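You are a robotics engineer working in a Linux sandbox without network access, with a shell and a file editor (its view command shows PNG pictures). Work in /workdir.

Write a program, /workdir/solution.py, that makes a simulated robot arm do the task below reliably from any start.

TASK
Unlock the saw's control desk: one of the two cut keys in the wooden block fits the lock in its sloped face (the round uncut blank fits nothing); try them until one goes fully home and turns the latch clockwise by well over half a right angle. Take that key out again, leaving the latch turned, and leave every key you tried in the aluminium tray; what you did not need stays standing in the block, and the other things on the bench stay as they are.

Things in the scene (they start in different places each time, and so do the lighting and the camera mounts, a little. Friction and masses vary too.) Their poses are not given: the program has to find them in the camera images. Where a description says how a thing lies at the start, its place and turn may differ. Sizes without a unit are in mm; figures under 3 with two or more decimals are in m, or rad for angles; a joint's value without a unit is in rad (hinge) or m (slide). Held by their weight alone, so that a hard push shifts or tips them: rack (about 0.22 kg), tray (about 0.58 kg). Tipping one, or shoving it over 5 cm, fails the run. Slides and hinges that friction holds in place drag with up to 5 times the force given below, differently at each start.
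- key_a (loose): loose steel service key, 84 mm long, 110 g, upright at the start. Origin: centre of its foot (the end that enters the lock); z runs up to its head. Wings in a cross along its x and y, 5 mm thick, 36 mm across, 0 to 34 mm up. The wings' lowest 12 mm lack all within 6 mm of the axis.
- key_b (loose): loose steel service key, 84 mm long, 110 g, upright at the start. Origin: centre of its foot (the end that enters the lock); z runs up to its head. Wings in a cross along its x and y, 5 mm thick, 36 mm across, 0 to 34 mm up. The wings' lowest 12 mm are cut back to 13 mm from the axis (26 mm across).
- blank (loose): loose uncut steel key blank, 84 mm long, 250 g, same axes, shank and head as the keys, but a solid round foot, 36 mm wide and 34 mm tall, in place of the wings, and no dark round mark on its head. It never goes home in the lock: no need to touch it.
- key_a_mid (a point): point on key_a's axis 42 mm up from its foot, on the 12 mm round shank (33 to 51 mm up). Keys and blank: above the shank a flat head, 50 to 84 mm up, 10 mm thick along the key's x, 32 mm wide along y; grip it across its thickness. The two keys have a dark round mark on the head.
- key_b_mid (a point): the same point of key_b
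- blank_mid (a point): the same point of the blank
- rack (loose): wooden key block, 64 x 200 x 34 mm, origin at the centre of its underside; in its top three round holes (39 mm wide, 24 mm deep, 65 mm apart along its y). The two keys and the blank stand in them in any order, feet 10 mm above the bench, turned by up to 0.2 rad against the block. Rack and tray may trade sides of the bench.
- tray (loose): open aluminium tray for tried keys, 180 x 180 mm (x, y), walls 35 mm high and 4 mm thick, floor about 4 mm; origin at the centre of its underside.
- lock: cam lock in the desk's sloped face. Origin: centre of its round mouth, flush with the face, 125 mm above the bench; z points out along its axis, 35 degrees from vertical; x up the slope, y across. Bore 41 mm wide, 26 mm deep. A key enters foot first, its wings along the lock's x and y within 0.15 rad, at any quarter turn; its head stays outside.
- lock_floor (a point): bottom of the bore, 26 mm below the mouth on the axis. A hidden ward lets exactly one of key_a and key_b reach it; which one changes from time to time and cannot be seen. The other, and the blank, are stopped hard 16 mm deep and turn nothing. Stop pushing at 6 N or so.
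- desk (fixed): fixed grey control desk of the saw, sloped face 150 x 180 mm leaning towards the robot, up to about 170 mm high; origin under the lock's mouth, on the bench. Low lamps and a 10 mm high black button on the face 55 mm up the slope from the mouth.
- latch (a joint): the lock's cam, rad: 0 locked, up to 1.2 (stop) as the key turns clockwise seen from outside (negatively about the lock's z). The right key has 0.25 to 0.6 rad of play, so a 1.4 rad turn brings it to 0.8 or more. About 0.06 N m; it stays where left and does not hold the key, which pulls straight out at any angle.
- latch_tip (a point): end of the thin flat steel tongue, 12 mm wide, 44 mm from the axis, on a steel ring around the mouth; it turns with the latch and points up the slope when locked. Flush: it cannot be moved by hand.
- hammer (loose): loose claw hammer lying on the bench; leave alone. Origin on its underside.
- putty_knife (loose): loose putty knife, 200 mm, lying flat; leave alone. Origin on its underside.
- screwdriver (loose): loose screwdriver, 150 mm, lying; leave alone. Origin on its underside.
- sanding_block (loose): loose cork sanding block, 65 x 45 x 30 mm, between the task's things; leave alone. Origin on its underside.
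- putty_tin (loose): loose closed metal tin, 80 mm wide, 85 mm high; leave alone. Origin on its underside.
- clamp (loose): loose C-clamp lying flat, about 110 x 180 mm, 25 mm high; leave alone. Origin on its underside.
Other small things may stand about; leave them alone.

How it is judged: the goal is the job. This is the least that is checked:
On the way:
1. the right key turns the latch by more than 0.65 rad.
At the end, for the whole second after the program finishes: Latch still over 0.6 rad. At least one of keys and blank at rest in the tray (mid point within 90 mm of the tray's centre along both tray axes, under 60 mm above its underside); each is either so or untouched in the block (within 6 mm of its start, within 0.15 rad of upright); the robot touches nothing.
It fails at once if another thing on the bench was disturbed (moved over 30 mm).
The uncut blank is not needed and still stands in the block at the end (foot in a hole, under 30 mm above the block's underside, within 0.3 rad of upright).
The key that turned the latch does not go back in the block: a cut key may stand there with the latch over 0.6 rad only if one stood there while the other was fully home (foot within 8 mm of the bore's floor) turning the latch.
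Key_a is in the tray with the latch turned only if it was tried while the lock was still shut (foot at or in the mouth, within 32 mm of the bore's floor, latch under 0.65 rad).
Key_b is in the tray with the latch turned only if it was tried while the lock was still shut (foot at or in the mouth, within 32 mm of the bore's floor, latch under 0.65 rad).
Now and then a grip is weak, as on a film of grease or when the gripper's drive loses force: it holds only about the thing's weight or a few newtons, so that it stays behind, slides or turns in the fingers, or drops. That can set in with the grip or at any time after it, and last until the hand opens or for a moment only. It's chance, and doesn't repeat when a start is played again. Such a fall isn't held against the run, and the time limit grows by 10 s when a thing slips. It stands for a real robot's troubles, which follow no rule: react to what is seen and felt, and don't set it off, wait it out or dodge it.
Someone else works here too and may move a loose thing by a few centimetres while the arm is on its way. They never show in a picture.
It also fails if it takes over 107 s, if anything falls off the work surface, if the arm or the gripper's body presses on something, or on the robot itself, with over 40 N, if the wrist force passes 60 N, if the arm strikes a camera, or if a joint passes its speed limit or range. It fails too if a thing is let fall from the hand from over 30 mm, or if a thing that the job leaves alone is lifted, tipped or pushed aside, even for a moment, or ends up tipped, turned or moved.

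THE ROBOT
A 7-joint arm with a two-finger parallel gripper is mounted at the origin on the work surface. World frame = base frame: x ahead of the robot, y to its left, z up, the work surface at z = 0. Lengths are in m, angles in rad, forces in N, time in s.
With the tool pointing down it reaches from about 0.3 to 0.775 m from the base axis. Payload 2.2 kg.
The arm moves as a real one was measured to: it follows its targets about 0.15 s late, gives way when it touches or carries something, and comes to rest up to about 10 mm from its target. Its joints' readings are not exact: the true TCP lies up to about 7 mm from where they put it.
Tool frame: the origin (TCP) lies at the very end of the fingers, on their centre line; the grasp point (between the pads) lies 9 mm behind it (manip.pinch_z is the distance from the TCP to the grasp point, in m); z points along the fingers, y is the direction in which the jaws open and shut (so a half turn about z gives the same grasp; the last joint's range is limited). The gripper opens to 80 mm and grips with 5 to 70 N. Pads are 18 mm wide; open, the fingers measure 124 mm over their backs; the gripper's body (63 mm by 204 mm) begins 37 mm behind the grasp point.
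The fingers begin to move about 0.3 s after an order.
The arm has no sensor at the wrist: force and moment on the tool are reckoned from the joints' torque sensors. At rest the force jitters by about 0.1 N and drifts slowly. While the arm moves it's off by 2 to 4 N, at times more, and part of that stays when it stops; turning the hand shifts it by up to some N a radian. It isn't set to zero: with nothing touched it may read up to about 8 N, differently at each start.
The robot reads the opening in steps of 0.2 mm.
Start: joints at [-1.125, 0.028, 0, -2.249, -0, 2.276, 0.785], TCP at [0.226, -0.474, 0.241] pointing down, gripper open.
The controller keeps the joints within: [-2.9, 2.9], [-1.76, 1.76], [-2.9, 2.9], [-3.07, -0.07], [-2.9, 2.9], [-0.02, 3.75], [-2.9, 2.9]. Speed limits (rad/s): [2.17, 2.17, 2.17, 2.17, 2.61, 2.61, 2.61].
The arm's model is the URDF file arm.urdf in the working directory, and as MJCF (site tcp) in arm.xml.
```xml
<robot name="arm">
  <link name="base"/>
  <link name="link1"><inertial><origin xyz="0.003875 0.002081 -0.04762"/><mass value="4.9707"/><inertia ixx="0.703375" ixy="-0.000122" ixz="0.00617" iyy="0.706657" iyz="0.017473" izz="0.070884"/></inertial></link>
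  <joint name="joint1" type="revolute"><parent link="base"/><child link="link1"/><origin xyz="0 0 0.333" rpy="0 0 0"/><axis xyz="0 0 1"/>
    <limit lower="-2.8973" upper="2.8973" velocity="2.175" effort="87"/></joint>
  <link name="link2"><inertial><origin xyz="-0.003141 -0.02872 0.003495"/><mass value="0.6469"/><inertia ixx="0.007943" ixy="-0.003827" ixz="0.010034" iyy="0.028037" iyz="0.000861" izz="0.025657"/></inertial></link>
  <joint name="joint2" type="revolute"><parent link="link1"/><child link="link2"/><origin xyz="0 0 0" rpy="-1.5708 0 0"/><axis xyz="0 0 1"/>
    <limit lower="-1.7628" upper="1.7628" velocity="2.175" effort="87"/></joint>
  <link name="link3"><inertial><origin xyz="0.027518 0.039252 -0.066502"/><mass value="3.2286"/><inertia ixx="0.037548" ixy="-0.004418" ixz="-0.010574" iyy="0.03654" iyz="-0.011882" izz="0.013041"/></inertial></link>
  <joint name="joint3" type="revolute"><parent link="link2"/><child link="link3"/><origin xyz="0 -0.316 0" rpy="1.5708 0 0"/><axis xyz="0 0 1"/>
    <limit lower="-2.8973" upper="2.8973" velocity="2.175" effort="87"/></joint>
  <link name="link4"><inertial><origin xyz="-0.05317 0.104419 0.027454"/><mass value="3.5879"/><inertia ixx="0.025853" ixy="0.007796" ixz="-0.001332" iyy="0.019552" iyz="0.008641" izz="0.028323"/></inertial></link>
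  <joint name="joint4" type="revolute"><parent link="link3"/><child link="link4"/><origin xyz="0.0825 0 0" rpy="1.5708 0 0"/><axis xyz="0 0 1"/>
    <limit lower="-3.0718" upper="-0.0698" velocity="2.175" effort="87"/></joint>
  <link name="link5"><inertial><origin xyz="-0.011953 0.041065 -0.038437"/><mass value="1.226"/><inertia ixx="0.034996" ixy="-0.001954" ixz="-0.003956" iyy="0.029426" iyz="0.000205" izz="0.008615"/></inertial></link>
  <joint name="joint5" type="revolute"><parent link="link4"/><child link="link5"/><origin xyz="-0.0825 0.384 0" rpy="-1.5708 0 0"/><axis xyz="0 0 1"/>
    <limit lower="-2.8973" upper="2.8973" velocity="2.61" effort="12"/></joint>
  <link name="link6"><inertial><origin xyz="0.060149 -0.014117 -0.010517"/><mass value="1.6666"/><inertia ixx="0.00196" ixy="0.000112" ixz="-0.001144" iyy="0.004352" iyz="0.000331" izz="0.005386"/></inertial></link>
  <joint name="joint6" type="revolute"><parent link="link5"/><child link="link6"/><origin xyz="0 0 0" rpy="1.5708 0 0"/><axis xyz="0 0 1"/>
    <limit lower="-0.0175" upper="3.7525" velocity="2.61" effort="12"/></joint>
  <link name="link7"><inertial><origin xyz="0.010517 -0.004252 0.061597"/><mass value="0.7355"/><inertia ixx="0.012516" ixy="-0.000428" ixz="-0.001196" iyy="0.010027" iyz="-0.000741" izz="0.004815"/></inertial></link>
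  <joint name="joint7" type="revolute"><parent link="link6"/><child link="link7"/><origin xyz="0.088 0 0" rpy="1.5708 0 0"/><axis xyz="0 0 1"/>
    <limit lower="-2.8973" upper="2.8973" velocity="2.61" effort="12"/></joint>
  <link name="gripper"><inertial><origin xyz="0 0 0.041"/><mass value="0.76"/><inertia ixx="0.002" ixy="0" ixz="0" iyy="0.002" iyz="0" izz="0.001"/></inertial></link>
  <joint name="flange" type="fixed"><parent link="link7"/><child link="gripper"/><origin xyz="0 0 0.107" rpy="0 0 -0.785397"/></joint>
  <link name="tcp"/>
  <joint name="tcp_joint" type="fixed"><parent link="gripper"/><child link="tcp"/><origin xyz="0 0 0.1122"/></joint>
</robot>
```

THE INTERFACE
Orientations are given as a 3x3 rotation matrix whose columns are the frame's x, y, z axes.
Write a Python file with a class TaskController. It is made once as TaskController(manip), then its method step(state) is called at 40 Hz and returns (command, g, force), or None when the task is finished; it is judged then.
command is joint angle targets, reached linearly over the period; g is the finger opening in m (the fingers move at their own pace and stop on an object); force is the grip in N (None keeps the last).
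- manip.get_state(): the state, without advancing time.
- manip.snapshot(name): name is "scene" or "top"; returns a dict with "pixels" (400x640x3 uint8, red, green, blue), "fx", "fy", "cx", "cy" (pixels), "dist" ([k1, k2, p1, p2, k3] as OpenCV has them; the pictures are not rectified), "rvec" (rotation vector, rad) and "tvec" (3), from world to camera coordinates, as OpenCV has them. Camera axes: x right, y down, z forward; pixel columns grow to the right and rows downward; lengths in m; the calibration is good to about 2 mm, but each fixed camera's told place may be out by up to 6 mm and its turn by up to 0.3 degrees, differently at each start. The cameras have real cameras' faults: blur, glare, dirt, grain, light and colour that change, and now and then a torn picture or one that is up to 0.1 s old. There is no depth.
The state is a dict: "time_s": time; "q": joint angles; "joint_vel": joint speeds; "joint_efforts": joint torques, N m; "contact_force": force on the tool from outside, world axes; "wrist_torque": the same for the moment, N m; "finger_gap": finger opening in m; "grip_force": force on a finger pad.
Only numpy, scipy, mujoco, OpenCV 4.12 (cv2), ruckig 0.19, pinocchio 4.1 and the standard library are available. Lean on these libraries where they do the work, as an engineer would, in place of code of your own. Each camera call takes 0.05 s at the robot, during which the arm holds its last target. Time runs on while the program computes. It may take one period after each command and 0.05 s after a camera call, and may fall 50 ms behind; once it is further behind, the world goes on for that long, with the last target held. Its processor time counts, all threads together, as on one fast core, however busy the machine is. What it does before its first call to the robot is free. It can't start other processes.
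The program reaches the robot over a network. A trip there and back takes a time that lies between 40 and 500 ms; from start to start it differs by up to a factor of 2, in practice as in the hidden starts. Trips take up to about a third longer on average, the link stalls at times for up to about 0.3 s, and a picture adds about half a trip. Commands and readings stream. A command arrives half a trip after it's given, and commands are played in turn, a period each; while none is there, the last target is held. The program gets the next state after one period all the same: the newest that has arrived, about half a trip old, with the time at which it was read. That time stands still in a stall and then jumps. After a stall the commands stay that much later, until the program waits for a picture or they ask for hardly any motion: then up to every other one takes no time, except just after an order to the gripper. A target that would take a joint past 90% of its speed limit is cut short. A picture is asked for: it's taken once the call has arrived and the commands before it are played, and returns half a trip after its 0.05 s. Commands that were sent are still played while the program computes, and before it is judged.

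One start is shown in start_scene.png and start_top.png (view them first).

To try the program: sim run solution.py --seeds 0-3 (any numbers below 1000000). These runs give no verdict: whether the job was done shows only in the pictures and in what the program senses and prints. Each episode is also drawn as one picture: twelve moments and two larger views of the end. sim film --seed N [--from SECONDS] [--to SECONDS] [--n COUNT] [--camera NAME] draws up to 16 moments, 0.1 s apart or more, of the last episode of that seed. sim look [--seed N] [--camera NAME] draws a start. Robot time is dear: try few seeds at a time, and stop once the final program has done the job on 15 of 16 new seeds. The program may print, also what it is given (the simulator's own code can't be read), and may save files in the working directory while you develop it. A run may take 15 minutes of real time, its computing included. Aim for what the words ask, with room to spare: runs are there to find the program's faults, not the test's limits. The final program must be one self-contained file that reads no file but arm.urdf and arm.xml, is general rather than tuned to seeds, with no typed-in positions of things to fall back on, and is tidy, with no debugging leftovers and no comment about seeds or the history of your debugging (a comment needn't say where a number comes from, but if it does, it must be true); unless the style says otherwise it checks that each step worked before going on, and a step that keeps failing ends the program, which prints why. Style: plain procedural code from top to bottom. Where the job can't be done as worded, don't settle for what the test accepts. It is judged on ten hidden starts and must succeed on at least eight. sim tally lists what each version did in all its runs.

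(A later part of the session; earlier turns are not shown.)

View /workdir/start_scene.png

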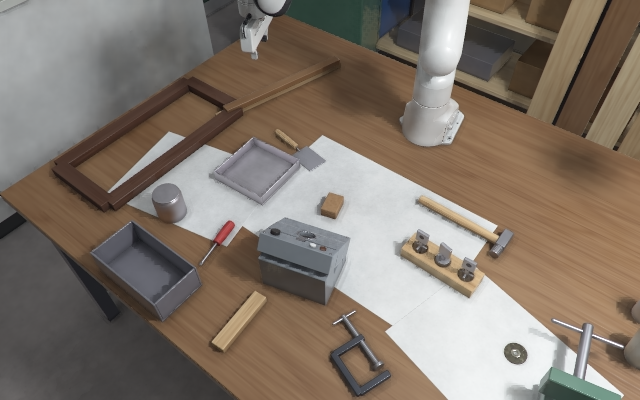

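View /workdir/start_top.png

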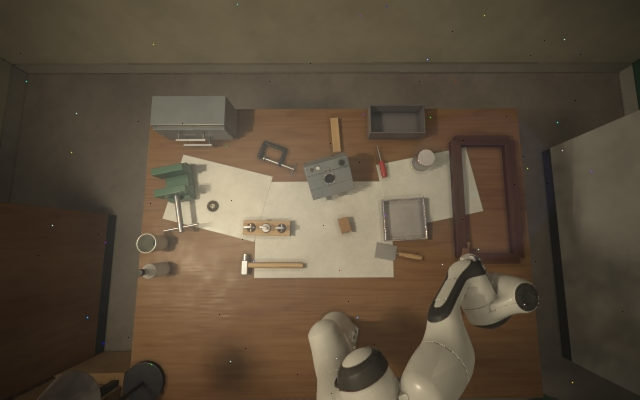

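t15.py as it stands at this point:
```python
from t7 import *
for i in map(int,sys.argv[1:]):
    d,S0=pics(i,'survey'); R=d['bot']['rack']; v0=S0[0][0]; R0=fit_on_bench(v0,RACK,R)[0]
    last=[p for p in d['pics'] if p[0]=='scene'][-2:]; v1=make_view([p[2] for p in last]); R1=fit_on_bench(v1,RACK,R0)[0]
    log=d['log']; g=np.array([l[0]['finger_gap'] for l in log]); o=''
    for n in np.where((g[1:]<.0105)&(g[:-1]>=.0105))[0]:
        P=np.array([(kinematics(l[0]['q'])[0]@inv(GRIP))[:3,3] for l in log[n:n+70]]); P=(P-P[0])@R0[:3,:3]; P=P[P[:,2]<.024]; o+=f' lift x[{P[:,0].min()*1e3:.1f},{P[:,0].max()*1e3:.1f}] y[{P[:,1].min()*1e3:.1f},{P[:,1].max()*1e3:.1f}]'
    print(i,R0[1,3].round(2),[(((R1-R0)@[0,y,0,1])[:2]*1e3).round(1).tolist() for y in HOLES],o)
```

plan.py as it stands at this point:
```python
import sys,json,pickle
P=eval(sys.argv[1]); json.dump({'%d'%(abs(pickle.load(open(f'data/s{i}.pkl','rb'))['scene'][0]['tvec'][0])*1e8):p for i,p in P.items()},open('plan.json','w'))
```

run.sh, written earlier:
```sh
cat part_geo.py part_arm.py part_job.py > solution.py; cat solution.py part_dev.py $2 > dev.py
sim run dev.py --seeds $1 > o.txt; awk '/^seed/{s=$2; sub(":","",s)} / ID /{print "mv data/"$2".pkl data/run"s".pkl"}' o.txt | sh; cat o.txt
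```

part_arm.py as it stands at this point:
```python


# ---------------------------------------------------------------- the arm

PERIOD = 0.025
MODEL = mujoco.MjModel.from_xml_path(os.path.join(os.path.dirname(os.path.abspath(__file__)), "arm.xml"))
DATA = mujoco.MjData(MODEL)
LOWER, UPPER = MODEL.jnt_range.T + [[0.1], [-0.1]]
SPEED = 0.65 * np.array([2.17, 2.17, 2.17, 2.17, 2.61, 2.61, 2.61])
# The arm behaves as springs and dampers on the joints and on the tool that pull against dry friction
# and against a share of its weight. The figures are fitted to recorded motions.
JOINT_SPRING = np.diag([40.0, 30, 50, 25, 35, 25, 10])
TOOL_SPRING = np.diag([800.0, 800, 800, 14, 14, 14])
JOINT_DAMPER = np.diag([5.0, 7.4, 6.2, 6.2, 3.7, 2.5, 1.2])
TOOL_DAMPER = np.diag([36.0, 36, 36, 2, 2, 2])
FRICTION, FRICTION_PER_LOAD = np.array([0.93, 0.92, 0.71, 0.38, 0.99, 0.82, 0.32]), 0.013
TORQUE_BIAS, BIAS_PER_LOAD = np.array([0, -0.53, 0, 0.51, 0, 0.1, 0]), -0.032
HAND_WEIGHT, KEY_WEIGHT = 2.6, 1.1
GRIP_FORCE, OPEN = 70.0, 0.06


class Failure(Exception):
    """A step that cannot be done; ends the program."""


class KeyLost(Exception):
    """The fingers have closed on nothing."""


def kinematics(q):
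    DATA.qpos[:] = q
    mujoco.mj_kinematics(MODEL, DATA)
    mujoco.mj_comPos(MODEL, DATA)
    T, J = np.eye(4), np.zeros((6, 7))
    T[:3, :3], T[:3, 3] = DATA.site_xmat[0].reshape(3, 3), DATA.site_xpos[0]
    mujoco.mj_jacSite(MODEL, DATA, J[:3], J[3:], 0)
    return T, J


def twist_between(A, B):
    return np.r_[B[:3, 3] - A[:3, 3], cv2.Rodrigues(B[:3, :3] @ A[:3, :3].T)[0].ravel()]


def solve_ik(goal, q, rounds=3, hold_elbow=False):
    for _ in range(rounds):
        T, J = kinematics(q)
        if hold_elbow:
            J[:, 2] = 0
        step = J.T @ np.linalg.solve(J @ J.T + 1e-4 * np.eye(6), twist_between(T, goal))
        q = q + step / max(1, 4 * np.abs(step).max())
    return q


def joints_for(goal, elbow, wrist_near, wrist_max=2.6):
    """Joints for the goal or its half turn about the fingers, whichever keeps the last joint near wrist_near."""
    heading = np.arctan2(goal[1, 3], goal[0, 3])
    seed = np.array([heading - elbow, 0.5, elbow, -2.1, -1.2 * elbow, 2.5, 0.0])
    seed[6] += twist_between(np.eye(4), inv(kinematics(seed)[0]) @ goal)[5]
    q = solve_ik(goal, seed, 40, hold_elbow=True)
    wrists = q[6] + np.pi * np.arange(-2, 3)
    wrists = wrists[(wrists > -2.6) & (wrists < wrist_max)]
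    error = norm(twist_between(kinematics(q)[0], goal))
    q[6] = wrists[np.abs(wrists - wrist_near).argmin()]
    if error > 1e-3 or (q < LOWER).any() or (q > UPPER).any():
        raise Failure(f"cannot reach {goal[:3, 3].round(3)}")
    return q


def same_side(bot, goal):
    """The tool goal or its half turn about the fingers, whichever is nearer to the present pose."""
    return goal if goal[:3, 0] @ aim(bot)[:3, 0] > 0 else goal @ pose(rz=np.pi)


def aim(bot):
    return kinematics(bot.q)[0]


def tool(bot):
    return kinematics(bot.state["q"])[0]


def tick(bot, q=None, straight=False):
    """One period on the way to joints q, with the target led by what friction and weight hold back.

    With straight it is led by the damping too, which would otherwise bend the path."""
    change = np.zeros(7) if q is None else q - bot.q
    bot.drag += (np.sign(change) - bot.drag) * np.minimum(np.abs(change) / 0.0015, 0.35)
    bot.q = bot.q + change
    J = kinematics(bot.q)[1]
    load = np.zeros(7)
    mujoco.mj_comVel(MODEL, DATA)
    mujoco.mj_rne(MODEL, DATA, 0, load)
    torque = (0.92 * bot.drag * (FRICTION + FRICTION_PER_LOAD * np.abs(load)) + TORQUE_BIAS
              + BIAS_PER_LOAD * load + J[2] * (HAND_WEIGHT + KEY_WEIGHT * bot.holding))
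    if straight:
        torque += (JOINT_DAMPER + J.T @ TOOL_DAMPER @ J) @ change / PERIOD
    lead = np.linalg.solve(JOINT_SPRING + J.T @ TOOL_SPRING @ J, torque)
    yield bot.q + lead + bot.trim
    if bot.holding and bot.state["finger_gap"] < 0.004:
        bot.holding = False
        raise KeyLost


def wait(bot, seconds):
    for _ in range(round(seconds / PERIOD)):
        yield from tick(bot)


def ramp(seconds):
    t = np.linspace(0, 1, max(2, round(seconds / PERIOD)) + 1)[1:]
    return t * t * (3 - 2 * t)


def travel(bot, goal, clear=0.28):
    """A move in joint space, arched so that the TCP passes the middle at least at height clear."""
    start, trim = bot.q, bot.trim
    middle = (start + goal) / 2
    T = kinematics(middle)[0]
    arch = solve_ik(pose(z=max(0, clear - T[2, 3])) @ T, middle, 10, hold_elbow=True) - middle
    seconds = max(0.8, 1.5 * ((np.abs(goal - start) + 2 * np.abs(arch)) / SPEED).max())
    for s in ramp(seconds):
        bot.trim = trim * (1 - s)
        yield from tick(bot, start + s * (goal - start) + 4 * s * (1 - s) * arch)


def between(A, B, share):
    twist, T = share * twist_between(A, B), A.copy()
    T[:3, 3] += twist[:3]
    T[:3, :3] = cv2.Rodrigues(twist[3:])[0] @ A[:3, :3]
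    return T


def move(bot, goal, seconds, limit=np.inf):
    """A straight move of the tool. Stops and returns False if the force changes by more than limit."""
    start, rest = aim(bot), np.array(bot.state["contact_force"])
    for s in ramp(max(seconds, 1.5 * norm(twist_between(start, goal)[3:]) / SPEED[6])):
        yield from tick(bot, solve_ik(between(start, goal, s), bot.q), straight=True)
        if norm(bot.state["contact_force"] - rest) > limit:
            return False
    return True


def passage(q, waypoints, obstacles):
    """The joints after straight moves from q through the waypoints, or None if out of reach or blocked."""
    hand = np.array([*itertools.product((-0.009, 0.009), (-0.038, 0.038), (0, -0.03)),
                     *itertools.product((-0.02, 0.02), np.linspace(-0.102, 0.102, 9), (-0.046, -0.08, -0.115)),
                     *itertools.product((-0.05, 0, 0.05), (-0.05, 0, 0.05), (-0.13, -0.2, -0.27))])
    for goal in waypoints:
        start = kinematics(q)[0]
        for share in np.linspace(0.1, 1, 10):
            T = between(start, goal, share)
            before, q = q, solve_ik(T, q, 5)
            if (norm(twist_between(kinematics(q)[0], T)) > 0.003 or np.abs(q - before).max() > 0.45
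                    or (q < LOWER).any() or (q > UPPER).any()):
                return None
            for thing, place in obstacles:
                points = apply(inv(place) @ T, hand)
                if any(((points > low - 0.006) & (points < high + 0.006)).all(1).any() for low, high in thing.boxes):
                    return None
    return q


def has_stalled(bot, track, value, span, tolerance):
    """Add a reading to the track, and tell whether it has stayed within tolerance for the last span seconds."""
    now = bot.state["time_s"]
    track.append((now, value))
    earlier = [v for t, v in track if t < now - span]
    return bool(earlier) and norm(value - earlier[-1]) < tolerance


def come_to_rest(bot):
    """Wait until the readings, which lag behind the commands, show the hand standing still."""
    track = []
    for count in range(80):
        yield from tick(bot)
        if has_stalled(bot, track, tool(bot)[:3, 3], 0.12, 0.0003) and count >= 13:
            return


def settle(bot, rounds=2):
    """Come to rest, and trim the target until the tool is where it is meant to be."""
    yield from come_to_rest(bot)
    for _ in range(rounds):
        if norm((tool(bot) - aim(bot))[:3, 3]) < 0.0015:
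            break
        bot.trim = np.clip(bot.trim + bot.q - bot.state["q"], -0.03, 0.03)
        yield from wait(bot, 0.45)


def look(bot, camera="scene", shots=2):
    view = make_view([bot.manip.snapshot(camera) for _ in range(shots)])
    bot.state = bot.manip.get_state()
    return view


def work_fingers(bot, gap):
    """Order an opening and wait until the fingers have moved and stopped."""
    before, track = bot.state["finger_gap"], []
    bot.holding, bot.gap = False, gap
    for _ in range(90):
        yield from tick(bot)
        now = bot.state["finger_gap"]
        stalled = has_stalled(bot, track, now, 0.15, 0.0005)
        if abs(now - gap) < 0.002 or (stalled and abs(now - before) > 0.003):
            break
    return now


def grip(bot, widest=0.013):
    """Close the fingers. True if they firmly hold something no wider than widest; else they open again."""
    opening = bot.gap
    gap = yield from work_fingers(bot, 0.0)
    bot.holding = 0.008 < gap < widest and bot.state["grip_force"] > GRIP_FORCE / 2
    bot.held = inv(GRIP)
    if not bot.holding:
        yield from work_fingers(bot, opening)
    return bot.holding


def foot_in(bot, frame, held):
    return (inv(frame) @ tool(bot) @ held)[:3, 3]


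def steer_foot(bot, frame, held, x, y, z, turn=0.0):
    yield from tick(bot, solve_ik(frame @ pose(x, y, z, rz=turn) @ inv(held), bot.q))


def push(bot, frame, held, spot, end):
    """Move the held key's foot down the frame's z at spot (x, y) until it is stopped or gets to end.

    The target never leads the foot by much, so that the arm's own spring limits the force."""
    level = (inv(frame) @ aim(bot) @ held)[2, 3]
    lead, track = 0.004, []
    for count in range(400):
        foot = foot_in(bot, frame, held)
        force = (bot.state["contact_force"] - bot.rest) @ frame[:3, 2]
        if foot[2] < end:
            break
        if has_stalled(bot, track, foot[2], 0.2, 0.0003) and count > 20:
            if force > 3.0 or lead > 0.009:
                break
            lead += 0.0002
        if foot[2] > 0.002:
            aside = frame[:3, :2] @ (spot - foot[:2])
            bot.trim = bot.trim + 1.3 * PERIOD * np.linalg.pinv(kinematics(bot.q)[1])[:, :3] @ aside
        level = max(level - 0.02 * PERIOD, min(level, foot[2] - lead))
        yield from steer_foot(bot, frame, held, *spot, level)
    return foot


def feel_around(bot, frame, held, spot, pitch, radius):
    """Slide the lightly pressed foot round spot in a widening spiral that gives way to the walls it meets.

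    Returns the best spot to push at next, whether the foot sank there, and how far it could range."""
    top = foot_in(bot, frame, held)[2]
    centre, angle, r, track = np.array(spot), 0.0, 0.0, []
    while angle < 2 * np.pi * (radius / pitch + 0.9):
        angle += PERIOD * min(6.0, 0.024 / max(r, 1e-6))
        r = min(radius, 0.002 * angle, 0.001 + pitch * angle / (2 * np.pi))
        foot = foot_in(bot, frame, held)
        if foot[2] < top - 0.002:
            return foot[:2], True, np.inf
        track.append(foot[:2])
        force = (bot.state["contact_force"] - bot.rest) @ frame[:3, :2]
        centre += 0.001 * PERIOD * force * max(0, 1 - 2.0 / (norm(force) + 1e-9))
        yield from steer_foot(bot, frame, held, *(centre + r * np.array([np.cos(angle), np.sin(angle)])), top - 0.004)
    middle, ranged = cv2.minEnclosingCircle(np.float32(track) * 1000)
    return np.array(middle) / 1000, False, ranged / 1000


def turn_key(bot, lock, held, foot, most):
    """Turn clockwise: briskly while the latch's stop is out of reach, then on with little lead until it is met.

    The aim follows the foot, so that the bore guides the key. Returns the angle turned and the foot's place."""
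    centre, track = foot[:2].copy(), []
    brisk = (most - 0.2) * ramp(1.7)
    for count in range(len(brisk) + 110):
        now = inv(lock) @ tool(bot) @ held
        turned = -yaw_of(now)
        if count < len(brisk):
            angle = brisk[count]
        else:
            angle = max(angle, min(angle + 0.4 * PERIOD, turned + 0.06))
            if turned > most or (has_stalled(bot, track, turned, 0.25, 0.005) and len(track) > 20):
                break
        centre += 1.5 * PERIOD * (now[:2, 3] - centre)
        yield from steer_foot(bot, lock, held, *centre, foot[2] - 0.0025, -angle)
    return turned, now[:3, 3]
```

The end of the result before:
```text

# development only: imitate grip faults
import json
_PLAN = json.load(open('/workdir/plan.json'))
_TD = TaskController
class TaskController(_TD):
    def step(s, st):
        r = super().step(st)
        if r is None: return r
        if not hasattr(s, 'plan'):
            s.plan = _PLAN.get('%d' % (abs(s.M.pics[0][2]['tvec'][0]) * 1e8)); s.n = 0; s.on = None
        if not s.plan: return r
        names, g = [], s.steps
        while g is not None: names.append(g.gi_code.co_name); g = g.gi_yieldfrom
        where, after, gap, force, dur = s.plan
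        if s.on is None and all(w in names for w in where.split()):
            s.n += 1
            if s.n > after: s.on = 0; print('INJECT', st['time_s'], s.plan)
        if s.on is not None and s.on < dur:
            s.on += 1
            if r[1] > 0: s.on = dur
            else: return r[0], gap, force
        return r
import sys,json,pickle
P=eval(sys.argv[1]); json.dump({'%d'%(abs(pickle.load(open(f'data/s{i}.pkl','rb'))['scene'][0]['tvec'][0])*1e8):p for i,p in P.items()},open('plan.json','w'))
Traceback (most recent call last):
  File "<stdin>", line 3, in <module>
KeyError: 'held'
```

```bash
cd /workdir && python - <<'E'
p='/workdir/part_arm.py'; s=open(p).read()
old=s[s.index('    opening = bot.gap\n'):s.index('def foot_in')]
new='''    opening = bot.gap
    for _ in range(2):
        found = 0.008 < (yield from work_fingers(bot, 0.0)) < widest
        if found and bot.state["grip_force"] > GRIP_FORCE / 2:
            bot.holding, bot.held = True, inv(GRIP)
            return True
        yield from work_fingers(bot, opening)
        if not found:
            break
    return False


'''
s=s.replace(old,new); open(p,'w').write(s)
E
sh run.sh 7-7; sh run.sh 13-13;  sh run.sh 15-15; python t15.py 7 13 15
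```

```text
seed 7: ran (76.18 s, 2.42 s of it while the program computed)
  peaks (forces smoothed over 0.04 s; joint_speed as a share of its limit): {'wrist_N': 12.1, 'joint_speed': 0.67}
  printed:
    The key went 15 mm deep and turned 0.00 rad; latch at 0.00 rad.
    Key 1 is in the tray: wrong.
    The key went 25 mm deep and turned 1.60 rad; latch at 1.05 rad.
    Key 2 is in the tray: opened.
    ID r34442443
seed 7 drawn, picture: /workdir/pics/film_56_7.png
1 run
seed 13: ran (74.38 s, 2.57 s of it while the program computed)
  peaks (forces smoothed over 0.04 s; joint_speed as a share of its limit): {'wrist_N': 10.48, 'joint_speed': 0.67}; upsets: ['tray was moved 32 mm at 28.4 s']
  printed:
    The key went 15 mm deep and turned 0.00 rad; latch at 0.00 rad.
    Key 1 is in the tray: wrong.
    The key went 25 mm deep and turned 1.60 rad; latch at 1.05 rad.
    Key 2 is in the tray: opened.
    ID r31159754
seed 13 drawn, picture: /workdir/pics/film_57_13.png
1 run
seed 15: ran (39.5 s, 1.64 s of it while the program computed)
  peaks (forces smoothed over 0.04 s; joint_speed as a share of its limit): {'wrist_N': 8.05, 'joint_speed': 0.68}
  printed:
    The key went 27 mm deep and turned 1.60 rad; latch at 1.10 rad.
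    Key 1 is in the tray: opened.
    ID r33009186
seed 15 drawn, picture: /workdir/pics/film_58_15.png
1 run
7 0.3 [[0.0, 0.0], [0.0, 0.0], [0.0, 0.0]]  lift x[-0.1,0.9] y[-0.0,0.4] lift x[-0.2,0.2] y[-0.0,0.2]
13 0.31 [[-0.2, 0.4], [0.0, 0.4], [0.3, 0.4]]  lift x[-0.0,1.3] y[-0.9,0.2] lift x[0.0,1.5] y[-1.1,0.0]
15 0.22 [[-0.4, -0.3], [-0.4, -0.3], [-0.4, -0.3]]  lift x[0.0,1.8] y[-0.9,0.1]
```

```bash
cd /workdir && python plan.py "{9:['withdraw',0,.016,70,32]}" && sh run.sh 9-9 inj.py; sh run.sh 100-103; python t15.py 100 101 102 103
```

```text
seed 9: ran (45.5 s, 1.62 s of it while the program computed)
  peaks (forces smoothed over 0.04 s; joint_speed as a share of its limit): {'wrist_N': 11.37, 'joint_speed': 0.65}; upsets: ['tray was moved 22 mm at 36.4 s']
  printed:
    INJECT 23.6417 ['withdraw', 0, 0.016, 70, 32]
    The key stayed behind in the lock.
    The key went 25 mm deep and turned 1.60 rad; latch at 1.23 rad.
    Key 1 is in the tray: opened.
    ID r34235858
seed 9 drawn, picture: /workdir/pics/film_59_9.png
1 run
seed 100: ran (69.48 s, 2.37 s of it while the program computed)
  peaks (forces smoothed over 0.04 s; joint_speed as a share of its limit): {'wrist_N': 8.72, 'joint_speed': 0.66}
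  printed:
    The key went 15 mm deep and turned 0.00 rad; latch at 0.00 rad.
    Key 1 is in the tray: wrong.
    The key went 25 mm deep and turned 1.60 rad; latch at 1.23 rad.
    Key 2 is in the tray: opened.
    ID r29695441
seed 101: ran (69.36 s, 2.38 s of it while the program computed)
  peaks (forces smoothed over 0.04 s; joint_speed as a share of its limit): {'wrist_N': 12.16, 'joint_speed': 0.64}
  printed:
    The key went 15 mm deep and turned 0.00 rad; latch at 0.00 rad.
    Key 1 is in the tray: wrong.
    The key went 25 mm deep and turned 1.60 rad; latch at 1.23 rad.
    Key 2 is in the tray: opened.
    ID r34280052
seed 102: ran (39.12 s, 1.59 s of it while the program computed)
  peaks (forces smoothed over 0.04 s; joint_speed as a share of its limit): {'wrist_N': 10.84, 'joint_speed': 0.86}; upsets: ['tray was moved 26 mm at 29.6 s']
  printed:
    The key went 25 mm deep and turned 1.60 rad; latch at 0.00 rad.
    The tongue cannot be made out, but the key was home and turned without slipping.
    Key 1 is in the tray: opened.
    ID r32044951
seed 103: ran (71.48 s, 2.36 s of it while the program computed)
  peaks (forces smoothed over 0.04 s; joint_speed as a share of its limit): {'wrist_N': 10.41, 'joint_speed': 0.85}; upsets: ['tray was moved 18 mm at 27.4 s']
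  printed:
    The key went 15 mm deep and turned 0.00 rad; latch at 0.00 rad.
    Key 1 is in the tray: wrong.
    The key went 25 mm deep and turned 1.60 rad; latch at 1.23 rad.
    Key 2 is in the tray: opened.
    ID r32384724
seed 100 drawn, picture: /workdir/pics/film_63_100.png
seed 101 drawn, picture: /workdir/pics/film_63_101.png
seed 102 drawn, picture: /workdir/pics/film_63_102.png
seed 103 drawn, picture: /workdir/pics/film_63_103.png
4 run
100 -0.24 [[0.6, 0.2], [0.4, 0.1], [0.1, 0.0]]  lift x[-0.1,0.5] y[-1.8,0.1] lift x[-0.2,0.4] y[-1.6,0.0]
101 0.31 [[0.6, -0.4], [0.4, -0.4], [0.1, -0.4]]  lift x[0.0,0.9] y[0.0,0.7] lift x[-0.0,1.3] y[-0.1,0.4]
102 -0.23 [[-0.9, -0.2], [-1.1, -0.2], [-1.3, -0.2]]  lift x[-0.3,0.8] y[-1.5,0.2]
103 -0.31 [[-0.3, 0.1], [-0.7, 0.2], [-1.2, 0.3]]  lift x[-0.1,1.1] y[0.0,1.5] lift x[0.0,1.1] y[-0.1,1.5]
```

```bash
cd /workdir && cat t7.py; python - <<'E'
from t7 import *
for i in (102,103,101):
    d=pickle.load(open(f'data/run{i}.pkl','rb')); L=d['log']
    v=np.abs([l[0]['joint_vel'] for l in L])/[2.17,2.17,2.17,2.17,2.61,2.61,2.61]; n=v.max(1).argmax(); print(i,L[n][0]['time_s'],v[n].round(2))
    c=np.abs(np.diff([l[2] for l in L],axis=0))/.025/[2.17,2.17,2.17,2.17,2.61,2.61,2.61]; n=c.max(1).argmax(); print('  cmd',L[n][0]['time_s'],c[n].round(2))
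    print([(p[0],p[1],round(p[3]['time_s'],1)) for p in d['pics']])
E
```

View /workdir/pics/film_63_102.png

```text
from solution import *
from t1 import crop,save,pickle
import sys
def pics(i,name,cam='scene'):
    d=pickle.load(open(f'data/run{i}.pkl','rb')); P=[p for p in d['pics'] if p[1]==name and p[0]==cam]; out=[]
    for p in P:
        if out and norm(out[-1][1]['q']-p[3]['q'])<.01 and p[3]['time_s']-out[-1][1]['time_s']<1: out[-1][0].append(p[2])
        else: out.append([[p[2]],p[3]])
    return d,[(make_view(a),b) for a,b in out]
if __name__=='__main__':
  ims=[]
  for i in range(4):
    d,A=pics(i,'take_from_block'); _,B=pics(i,'inspect_key'); sh=np.eye(4)
    for v,st in (A[0],B[0],B[2]):
        T=kinematics(st['q'])[0]; g=st['finger_gap']; s,_=find_hand(v,T,g,sh,.02)
        if g>.03: sh=s
        T=sh@T; H=hand_shape(g); pts=apply(T,visible_edges(v,H,T)[:,0])
        if g<.03: K=T@inv(GRIP); pts=np.vstack([pts,apply(K,visible_edges(v,KEYS[0],K,[(H,T)])[:,0])])
        ims.append(crop(v,(T@pose(z=.015*(g<.03)))[:3,3],32,8,pts))
  save('a.png',ims,3)
102 16.7917 [0.85 0.21 0.86 0.06 0.29 0.12 0.2 ]
  cmd 16.1417 [8.96 1.74 9.4  0.53 3.06 0.33 3.43]
[('scene', 'survey', 0.2), ('scene', 'survey', 0.5), ('scene', 'survey', 0.8), ('top', 'survey', 1.1), ('top', 'survey', 1.3), ('scene', 'look_at_hand', 4.7), ('scene', 'look_at_hand', 5.0), ('scene', 'take_from_block', 8.7), ('scene', 'look_at_hand', 15.3), ('scene', 'look_at_hand', 15.6), ('top', 'try_key', 16.0), ('scene', 'look_at_hand', 26.8), ('scene', 'look_at_hand', 27.1), ('top', 'look_at_latch', 27.6), ('scene', 'look_at_hand', 30.9), ('scene', 'look_at_hand', 31.1), ('scene', 'see_standing', 37.4), ('scene', 'see_standing', 37.7)]
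103 30.725 [0.77 0.3  0.85 0.02 0.42 0.3  0.6 ]
  cmd 30.3333 [1.12 0.44 1.25 0.13 0.78 0.37 0.98]
[('scene', 'survey', 0.2), ('scene', 'survey', 0.4), ('scene', 'survey', 0.6), ('top', 'survey', 0.9), ('top', 'survey', 1.1), ('scene', 'look_at_hand', 4.4), ('scene', 'look_at_hand', 4.7), ('scene', 'take_from_block', 8.3), ('scene', 'look_at_hand', 14.7), ('scene', 'look_at_hand', 14.9), ('top', 'try_key', 15.3), ('scene', 'look_at_hand', 25.0), ('scene', 'look_at_hand', 25.2), ('scene', 'look_at_hand', 28.5), ('scene', 'look_at_hand', 28.7), ('scene', 'look_at_hand', 29.4), ('scene', 'look_at_hand', 29.7), ('scene', 'see_standing', 35.9), ('scene', 'see_standing', 36.1), ('scene', 'look_at_hand', 38.1), ('scene', 'look_at_hand', 38.4), ('scene', 'take_from_block', 42.0), ('scene', 'look_at_hand', 48.5), ('scene', 'look_at_hand', 48.7), ('scene', 'look_at_hand', 60.4), ('scene', 'look_at_hand', 60.6), ('top', 'look_at_latch', 61.1), ('scene', 'look_at_hand', 63.9), ('scene', 'look_at_hand', 64.2), ('scene', 'see_standing', 69.8), ('scene', 'see_standing', 70.0)]
101 2.9917 [0.65 0.1  0.01 0.05 0.   0.   0.04]
  cmd 35.375 [0.52 0.08 0.   0.19 0.   0.23 0.65]
[('scene', 'survey', 0.2), ('scene', 'survey', 0.4), ('scene', 'survey', 0.6), ('top', 'survey', 0.8), ('top', 'survey', 1.1), ('scene', 'look_at_hand', 4.6), ('scene', 'look_at_hand', 4.8), ('scene', 'take_from_block', 8.4), ('scene', 'look_at_hand', 14.5), ('scene', 'look_at_hand', 14.7), ('top', 'try_key', 15.1), ('scene', 'look_at_hand', 24.5), ('scene', 'look_at_hand', 24.7), ('scene', 'look_at_hand', 28.1), ('scene', 'look_at_hand', 28.4), ('scene', 'see_standing', 34.4), ('scene', 'see_standing', 34.6), ('scene', 'look_at_hand', 37.0), ('scene', 'look_at_hand', 37.3), ('scene', 'take_from_block', 40.9), ('scene', 'look_at_hand', 46.9), ('scene', 'look_at_hand', 47.2), ('scene', 'look_at_hand', 58.2), ('scene', 'look_at_hand', 58.5), ('top', 'look_at_latch', 58.9), ('scene', 'look_at_hand', 61.7), ('scene',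 'look_at_hand', 61.9), ('scene', 'see_standing', 67.7), ('scene', 'see_standing', 67.9)]
```

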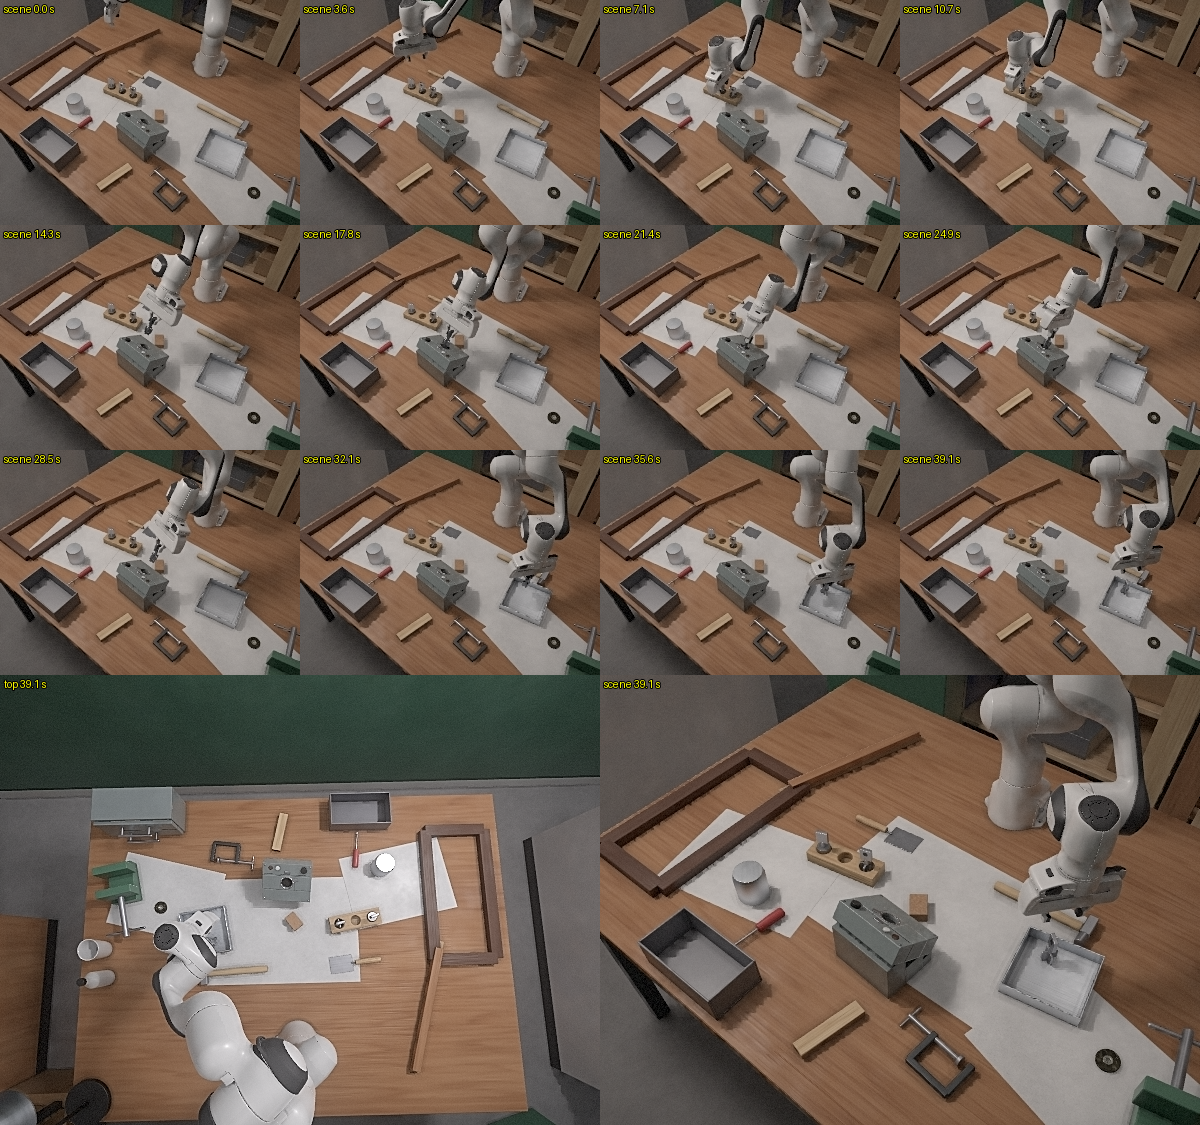

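```bash
cd /workdir && python - <<'E'
from t7 import *
np.set_printoptions(linewidth=200,suppress=True,precision=3)
for i,a,b in ((102,15.0,17.2),(103,29.6,31.2)):
    d=pickle.load(open(f'data/run{i}.pkl','rb')); L=d['log']
    for l in L:
        if a<l[0]['time_s']<b: print(round(l[0]['time_s'],2),l[1],l[2]-l[1])
E
```

```bash
cd /workdir && python - <<'E'
from t7 import *
d=pickle.load(open('data/run102.pkl','rb')); P=d['pics']; L=d['bot']['lock']; ts=d['bot']['top_shift']
V=[make_view([P[k][2] for k in ks]) for ks in ((0,1,2),(8,9),(11,12),(16,17),(3,4),(10,),(13,))]
save('a.png',[crop(v,(L if n<4 else inv(ts)@L)[:3,3],32,6) for n,v in enumerate(V)],4)
E
```

View /workdir/a.png

```text
16.02 [-1.828  0.136  1.712 -2.532 -1.393  3.053 -1.073] [ 0.032 -0.08  -0.039  0.013  0.02   0.069  0.014]
16.04 [-1.817  0.123  1.7   -2.531 -1.386  3.064 -1.074] [ 0.062 -0.128 -0.068  0.018  0.044  0.097  0.008]
16.07 [-1.8    0.105  1.681 -2.53  -1.375  3.08  -1.078] [ 0.095 -0.179 -0.101  0.021  0.072  0.127  0.002]
16.09 [-1.775  0.08   1.654 -2.529 -1.355  3.102 -1.086] [ 0.139 -0.243 -0.144  0.018  0.115  0.165 -0.013]
16.12 [-1.737  0.044  1.612 -2.532 -1.314  3.134 -1.108] [ 0.21  -0.344 -0.213  0.001  0.209  0.225 -0.062]
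16.14 [-1.699 -0.012  1.573 -2.546 -1.213  3.184 -1.179] [ 0.217 -0.511 -0.201 -0.065  0.487  0.328 -0.258]
16.17 [-1.746 -0.054  1.625 -2.563 -1.092  3.221 -1.272] [-0.222 -0.375  0.257 -0.076  0.565  0.269 -0.389]
16.19 [-1.804 -0.074  1.689 -2.571 -1.022  3.239 -1.326] [-0.292 -0.19   0.315 -0.03   0.332  0.155 -0.241]
16.22 [-1.859 -0.089  1.749 -2.575 -0.97   3.252 -1.367] [-0.283 -0.141  0.303 -0.014  0.257  0.125 -0.189]
16.23 [-1.913 -0.101  1.808 -2.577 -0.927  3.263 -1.4  ] [-0.278 -0.118  0.295 -0.003  0.212  0.111 -0.157]
16.26 [-1.965 -0.112  1.864 -2.577 -0.892  3.272 -1.426] [-0.271 -0.105  0.285  0.005  0.177  0.101 -0.13 ]
16.28 [-2.014 -0.122  1.917 -2.576 -0.864  3.281 -1.447] [-0.26  -0.098  0.271  0.015  0.146  0.093 -0.105]
16.32 [-2.06  -0.132  1.966 -2.573 -0.842  3.288 -1.462] [-0.245 -0.093  0.254  0.022  0.119  0.087 -0.083]
16.33 [-2.103 -0.142  2.011 -2.57  -0.825  3.295 -1.473] [-0.228 -0.091  0.234  0.028  0.097  0.082 -0.064]
16.37 [-2.141 -0.152  2.052 -2.566 -0.812  3.301 -1.481] [-0.209 -0.088  0.213  0.033  0.078  0.078 -0.049]
16.39 [-2.176 -0.161  2.088 -2.561 -0.802  3.307 -1.486] [-0.189 -0.086  0.191  0.036  0.064  0.075 -0.037]
16.41 [-2.207 -0.17   2.12  -2.556 -0.795  3.312 -1.489] [-0.169 -0.084  0.17   0.037  0.053  0.072 -0.028]
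16.44 [-2.234 -0.179  2.148 -2.551 -0.79   3.317 -1.491] [-0.15  -0.082  0.15   0.038  0.044  0.07  -0.021]
16.47 [-2.257 -0.187  2.172 -2.547 -0.786  3.322 -1.491] [-0.133 -0.079  0.131  0.038  0.038  0.067 -0.017]
16.48 [-2.277 -0.195  2.192 -2.542 -0.783  3.326 -1.491] [-0.116 -0.075  0.114  0.037  0.032  0.065 -0.009]
16.52 [-2.294 -0.202  2.21  -2.538 -0.781  3.33  -1.49 ] [-0.101 -0.072  0.098  0.036  0.027  0.062  0.001]
16.54 [-2.309 -0.208  2.224 -2.534 -0.78   3.333 -1.489] [-0.087 -0.068  0.083  0.034  0.024  0.059  0.007]
16.57 [-2.32  -0.213  2.236 -2.53  -0.779  3.336 -1.489] [-0.073 -0.063  0.07   0.032  0.021  0.056  0.01 ]
16.57 [-2.329 -0.218  2.245 -2.527 -0.778  3.338 -1.488] [-0.061 -0.057  0.057  0.028  0.02   0.052  0.011]
16.61 [-2.335 -0.221  2.251 -2.525 -0.778  3.339 -1.487] [-0.048 -0.051  0.045  0.025  0.019  0.049  0.012]
16.64 [-2.339 -0.223  2.255 -2.524 -0.778  3.34  -1.486] [-0.036 -0.044  0.033  0.02   0.018  0.045  0.011]
16.67 [-2.341 -0.224  2.257 -2.524 -0.778  3.341 -1.486] [-0.023 -0.037  0.02   0.015  0.018  0.041  0.009]
16.69 [-2.341 -0.224  2.257 -2.524 -0.778  3.341 -1.486] [-0.017 -0.033  0.014  0.013  0.018  0.039  0.008]
16.72 [-2.341 -0.224  2.257 -2.524 -0.778  3.341 -1.486] [-0.017 -0.033  0.014  0.013  0.018  0.039  0.008]
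16.73 [-2.341 -0.224  2.257 -2.524 -0.778  3.341 -1.486] [-0.017 -0.033  0.014  0.013  0.018  0.039  0.008]
16.77 [-2.341 -0.224  2.257 -2.524 -0.778  3.341 -1.486] [-0.017 -0.033  0.014  0.013  0.018  0.039  0.008]
16.79 [-2.341 -0.224  2.257 -2.524 -0.778  3.341 -1.486] [-0.017 -0.033  0.014  0.013  0.018  0.039  0.008]
16.82 [-2.341 -0.224  2.257 -2.524 -0.778  3.341 -1.486] [-0.017 -0.033  0.014  0.013  0.018  0.039  0.008]
16.84 [-2.341 -0.224  2.257 -2.524 -0.778  3.341 -1.486] [-0.017 -0.033  0.014  0.013  0.018  0.039  0.008]
16.87 [-2.341 -0.224  2.257 -2.524 -0.778  3.341 -1.486] [-0.017 -0.033  0.014  0.013  0.018  0.039  0.008]
16.89 [-2.341 -0.224  2.257 -2.524 -0.778  3.341 -1.486] [-0.017 -0.033  0.014  0.013  0.018  0.039  0.008]
16.91 [-2.341 -0.224  2.257 -2.524 -0.778  3.341 -1.486] [-0.017 -0.033  0.014  0.013  0.018  0.039  0.008]
16.93 [-2.341 -0.224  2.257 -2.524 -0.778  3.341 -1.486] [-0.017 -0.033  0.014  0.013  0.018  0.039  0.008]
16.95 [-2.341 -0.224  2.257 -2.524 -0.778  3.341 -1.486] [-0.017 -0.033  0.014  0.013  0.018  0.039  0.008]
16.99 [-2.341 -0.224  2.257 -2.524 -0.778  3.341 -1.486] [-0.017 -0.033  0.014  0.013  0.018  0.039  0.008]
17.02 [-2.341 -0.224  2.257 -2.524 -0.778  3.341 -1.486] [-0.017 -0.033  0.014  0.013  0.018  0.039  0.008]
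17.03 [-2.344 -0.226  2.26  -2.523 -0.777  3.342 -1.486] [-0.018 -0.033  0.015  0.013  0.018  0.039  0.008]
17.07 [-2.347 -0.228  2.263 -2.522 -0.777  3.343 -1.486] [-0.018 -0.033  0.015  0.014  0.018  0.038  0.009]
17.09 [-2.35  -0.229  2.266 -2.52  -0.777  3.344 -1.485] [-0.018 -0.033  0.016  0.014  0.018  0.038  0.009]
17.12 [-2.353 -0.231  2.269 -2.519 -0.777  3.345 -1.485] [-0.019 -0.032  0.017  0.015  0.018  0.037  0.01 ]
17.14 [-2.356 -0.233  2.272 -2.518 -0.777  3.346 -1.484] [-0.019 -0.032  0.017  0.015  0.018  0.037  0.01 ]
17.17 [-2.359 -0.235  2.275 -2.517 -0.777  3.347 -1.484] [-0.019 -0.032  0.018  0.015  0.018  0.037  0.01 ]
17.18 [-2.362 -0.237  2.278 -2.516 -0.776  3.348 -1.483] [-0.019 -0.032  0.018  0.016  0.018  0.036  0.01 ]
29.93 [ 0.492  0.301  0.001 -2.072  0.005  2.38   0.264] [-0.026 -0.016  0.019 -0.035  0.039  0.062 -0.04 ]
29.96 [ 0.489  0.3    0.003 -2.079  0.011  2.394  0.258] [-0.031 -0.027  0.023 -0.058  0.049  0.092 -0.05 ]
29.98 [ 0.486  0.299  0.005 -2.089  0.019  2.413  0.25 ] [-0.036 -0.036  0.026 -0.076  0.06   0.118 -0.061]
30.01 [ 0.481  0.298  0.008 -2.101  0.03   2.436  0.24 ] [-0.041 -0.042  0.031 -0.091  0.071  0.141 -0.071]
30.03 [ 0.475  0.297  0.012 -2.114  0.043  2.464  0.227] [-0.046 -0.045  0.036 -0.103  0.083  0.161 -0.083]
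30.06 [ 0.468  0.296  0.017 -2.129  0.059  2.494  0.212] [-0.051 -0.046  0.042 -0.111  0.095  0.177 -0.095]
30.08 [ 0.46   0.296  0.024 -2.145  0.078  2.528  0.194] [-0.057 -0.045  0.049 -0.117  0.108  0.191 -0.108]
30.1 [ 0.45   0.296  0.032 -2.161  0.101  2.564  0.173] [-0.064 -0.037  0.057 -0.115  0.123  0.201 -0.122]
30.13 [ 0.439  0.298  0.041 -2.178  0.126  2.602  0.148] [-0.072 -0.028  0.068 -0.111  0.138  0.208 -0.138]
30.15 [ 0.426  0.3    0.054 -2.194  0.156  2.642  0.119] [-0.081 -0.02   0.08  -0.106  0.154  0.213 -0.155]
30.18 [ 0.411  0.303  0.069 -2.21   0.189  2.682  0.087] [-0.092 -0.012  0.095 -0.1    0.172  0.216 -0.174]
30.2 [ 0.393  0.307  0.088 -2.226  0.227  2.723  0.05 ] [-0.105 -0.003  0.113 -0.093  0.19   0.216 -0.193]
30.23 [ 0.372  0.313  0.11  -2.24   0.268  2.763  0.008] [-0.121  0.006  0.133 -0.084  0.207  0.214 -0.213]
30.26 [ 0.347  0.32   0.138 -2.253  0.314  2.802 -0.038] [-0.14   0.016  0.156 -0.073  0.224  0.209 -0.233]
30.28 [ 0.319  0.328  0.17  -2.264  0.363  2.841 -0.087] [-0.16   0.026  0.181 -0.061  0.238  0.202 -0.252]
30.31 [ 0.286  0.337  0.207 -2.273  0.415  2.877 -0.141] [-0.182  0.037  0.207 -0.048  0.249  0.194 -0.268]
30.33 [ 0.248  0.348  0.249 -2.28   0.467  2.912 -0.197] [-0.204  0.048  0.232 -0.035  0.254  0.185 -0.28 ]
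30.36 [ 0.207  0.36   0.296 -2.286  0.52   2.945 -0.254] [-0.224  0.06   0.253 -0.023  0.252  0.176 -0.287]
30.38 [ 0.163  0.374  0.345 -2.289  0.57   2.977 -0.311] [-0.239  0.072  0.269 -0.011  0.243  0.168 -0.287]
30.4 [ 0.117  0.388  0.396 -2.292  0.617  3.006 -0.365] [-0.248  0.083  0.278 -0.002  0.226  0.159 -0.279]
30.43 [ 0.072  0.404  0.446 -2.293  0.658  3.033 -0.416] [-0.249  0.093  0.277  0.005  0.203  0.151 -0.263]
30.45 [ 0.028  0.42   0.494 -2.294  0.693  3.057 -0.462] [-0.24   0.099  0.265  0.01   0.174  0.141 -0.24 ]
30.48 [-0.012  0.436  0.538 -2.294  0.721  3.079 -0.5  ] [-0.22   0.099  0.242  0.012  0.143  0.129 -0.21 ]
30.51 [-0.046  0.45   0.574 -2.294  0.741  3.097 -0.531] [-0.19   0.093  0.208  0.012  0.112  0.115 -0.174]
30.53 [-0.072  0.461  0.602 -2.294  0.755  3.111 -0.553] [-0.149  0.079  0.165  0.01   0.082  0.096 -0.135]
30.56 [-0.089  0.469  0.62  -2.294  0.762  3.12  -0.567] [-0.101  0.057  0.113  0.007  0.057  0.073 -0.093]
30.58 [-0.094  0.472  0.626 -2.294  0.765  3.123 -0.571] [-0.045  0.028  0.055  0.003  0.035  0.046 -0.05 ]
30.6 [-0.094  0.472  0.626 -2.294  0.765  3.123 -0.571] [-0.016  0.013  0.024  0.002  0.025  0.032 -0.029]
30.63 [-0.095  0.473  0.626 -2.294  0.765  3.124 -0.572] [-0.017  0.016  0.025  0.003  0.025  0.033 -0.03 ]
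30.66 [-0.095  0.474  0.626 -2.294  0.765  3.125 -0.572] [-0.017  0.019  0.025  0.005  0.025  0.033 -0.032]
30.68 [-0.095  0.475  0.627 -2.294  0.765  3.126 -0.573] [-0.018  0.022  0.026  0.008  0.026  0.034 -0.033]
30.7 [-0.096  0.477  0.627 -2.293  0.765  3.127 -0.574] [-0.018  0.025  0.026  0.01   0.026  0.034 -0.034]
30.73 [-0.096  0.479  0.628 -2.293  0.765  3.129 -0.575] [-0.019  0.027  0.027  0.012  0.026  0.035 -0.036]
30.76 [-0.097  0.482  0.629 -2.292  0.765  3.13  -0.576] [-0.019  0.029  0.027  0.013  0.026  0.035 -0.037]
30.77 [-0.097  0.484  0.629 -2.292  0.765  3.132 -0.578] [-0.02   0.031  0.028  0.014  0.027  0.036 -0.038]
30.8 [-0.098  0.487  0.63  -2.291  0.765  3.135 -0.579] [-0.02   0.033  0.028  0.015  0.027  0.036 -0.038]
30.83 [-0.099  0.491  0.631 -2.29   0.766  3.137 -0.581] [-0.02   0.034  0.029  0.016  0.027  0.037 -0.039]
30.85 [-0.1    0.494  0.632 -2.29   0.766  3.14  -0.582] [-0.021  0.035  0.029  0.017  0.027  0.038 -0.04 ]
30.88 [-0.101  0.498  0.633 -2.289  0.766  3.142 -0.584] [-0.021  0.037  0.029  0.017  0.027  0.038 -0.04 ]
30.9 [-0.101  0.501  0.634 -2.288  0.766  3.145 -0.586] [-0.021  0.037  0.03   0.018  0.027  0.039 -0.04 ]
30.93 [-0.102  0.505  0.635 -2.287  0.766  3.148 -0.588] [-0.021  0.038  0.03   0.018  0.026  0.039 -0.041]
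30.96 [-0.103  0.509  0.636 -2.286  0.766  3.151 -0.589] [-0.022  0.039  0.03   0.018  0.025  0.039 -0.04 ]
30.98 [-0.104  0.513  0.638 -2.285  0.766  3.154 -0.591] [-0.022  0.04   0.03   0.018  0.023  0.04  -0.039]
31.01 [-0.105  0.518  0.639 -2.284  0.765  3.157 -0.593] [-0.022  0.04   0.03   0.018  0.02   0.04  -0.038]
31.03 [-0.106  0.522  0.64  -2.283  0.765  3.16  -0.595] [-0.023  0.04   0.03   0.018  0.017  0.04  -0.037]
31.06 [-0.107  0.526  0.641 -2.282  0.765  3.163 -0.597] [-0.023  0.041  0.03   0.018  0.013  0.04  -0.035]
31.08 [-0.108  0.53   0.642 -2.281  0.765  3.166 -0.599] [-0.023  0.041  0.03   0.018  0.009  0.04  -0.033]
31.1 [-0.109  0.534  0.643 -2.281  0.765  3.169 -0.601] [-0.024  0.041  0.03   0.017  0.005  0.04  -0.03 ]
31.13 [-0.11   0.539  0.644 -2.28   0.765  3.172 -0.602] [-0.024  0.041  0.029  0.017  0.001  0.04  -0.028]
31.16 [-0.111  0.543  0.645 -2.279  0.764  3.174 -0.604] [-0.024  0.04   0.029  0.016 -0.003  0.039 -0.026]
31.18 [-0.112  0.546  0.646 -2.278  0.764  3.177 -0.606] [-0.024  0.04   0.029  0.016 -0.006  0.039 -0.024]
```

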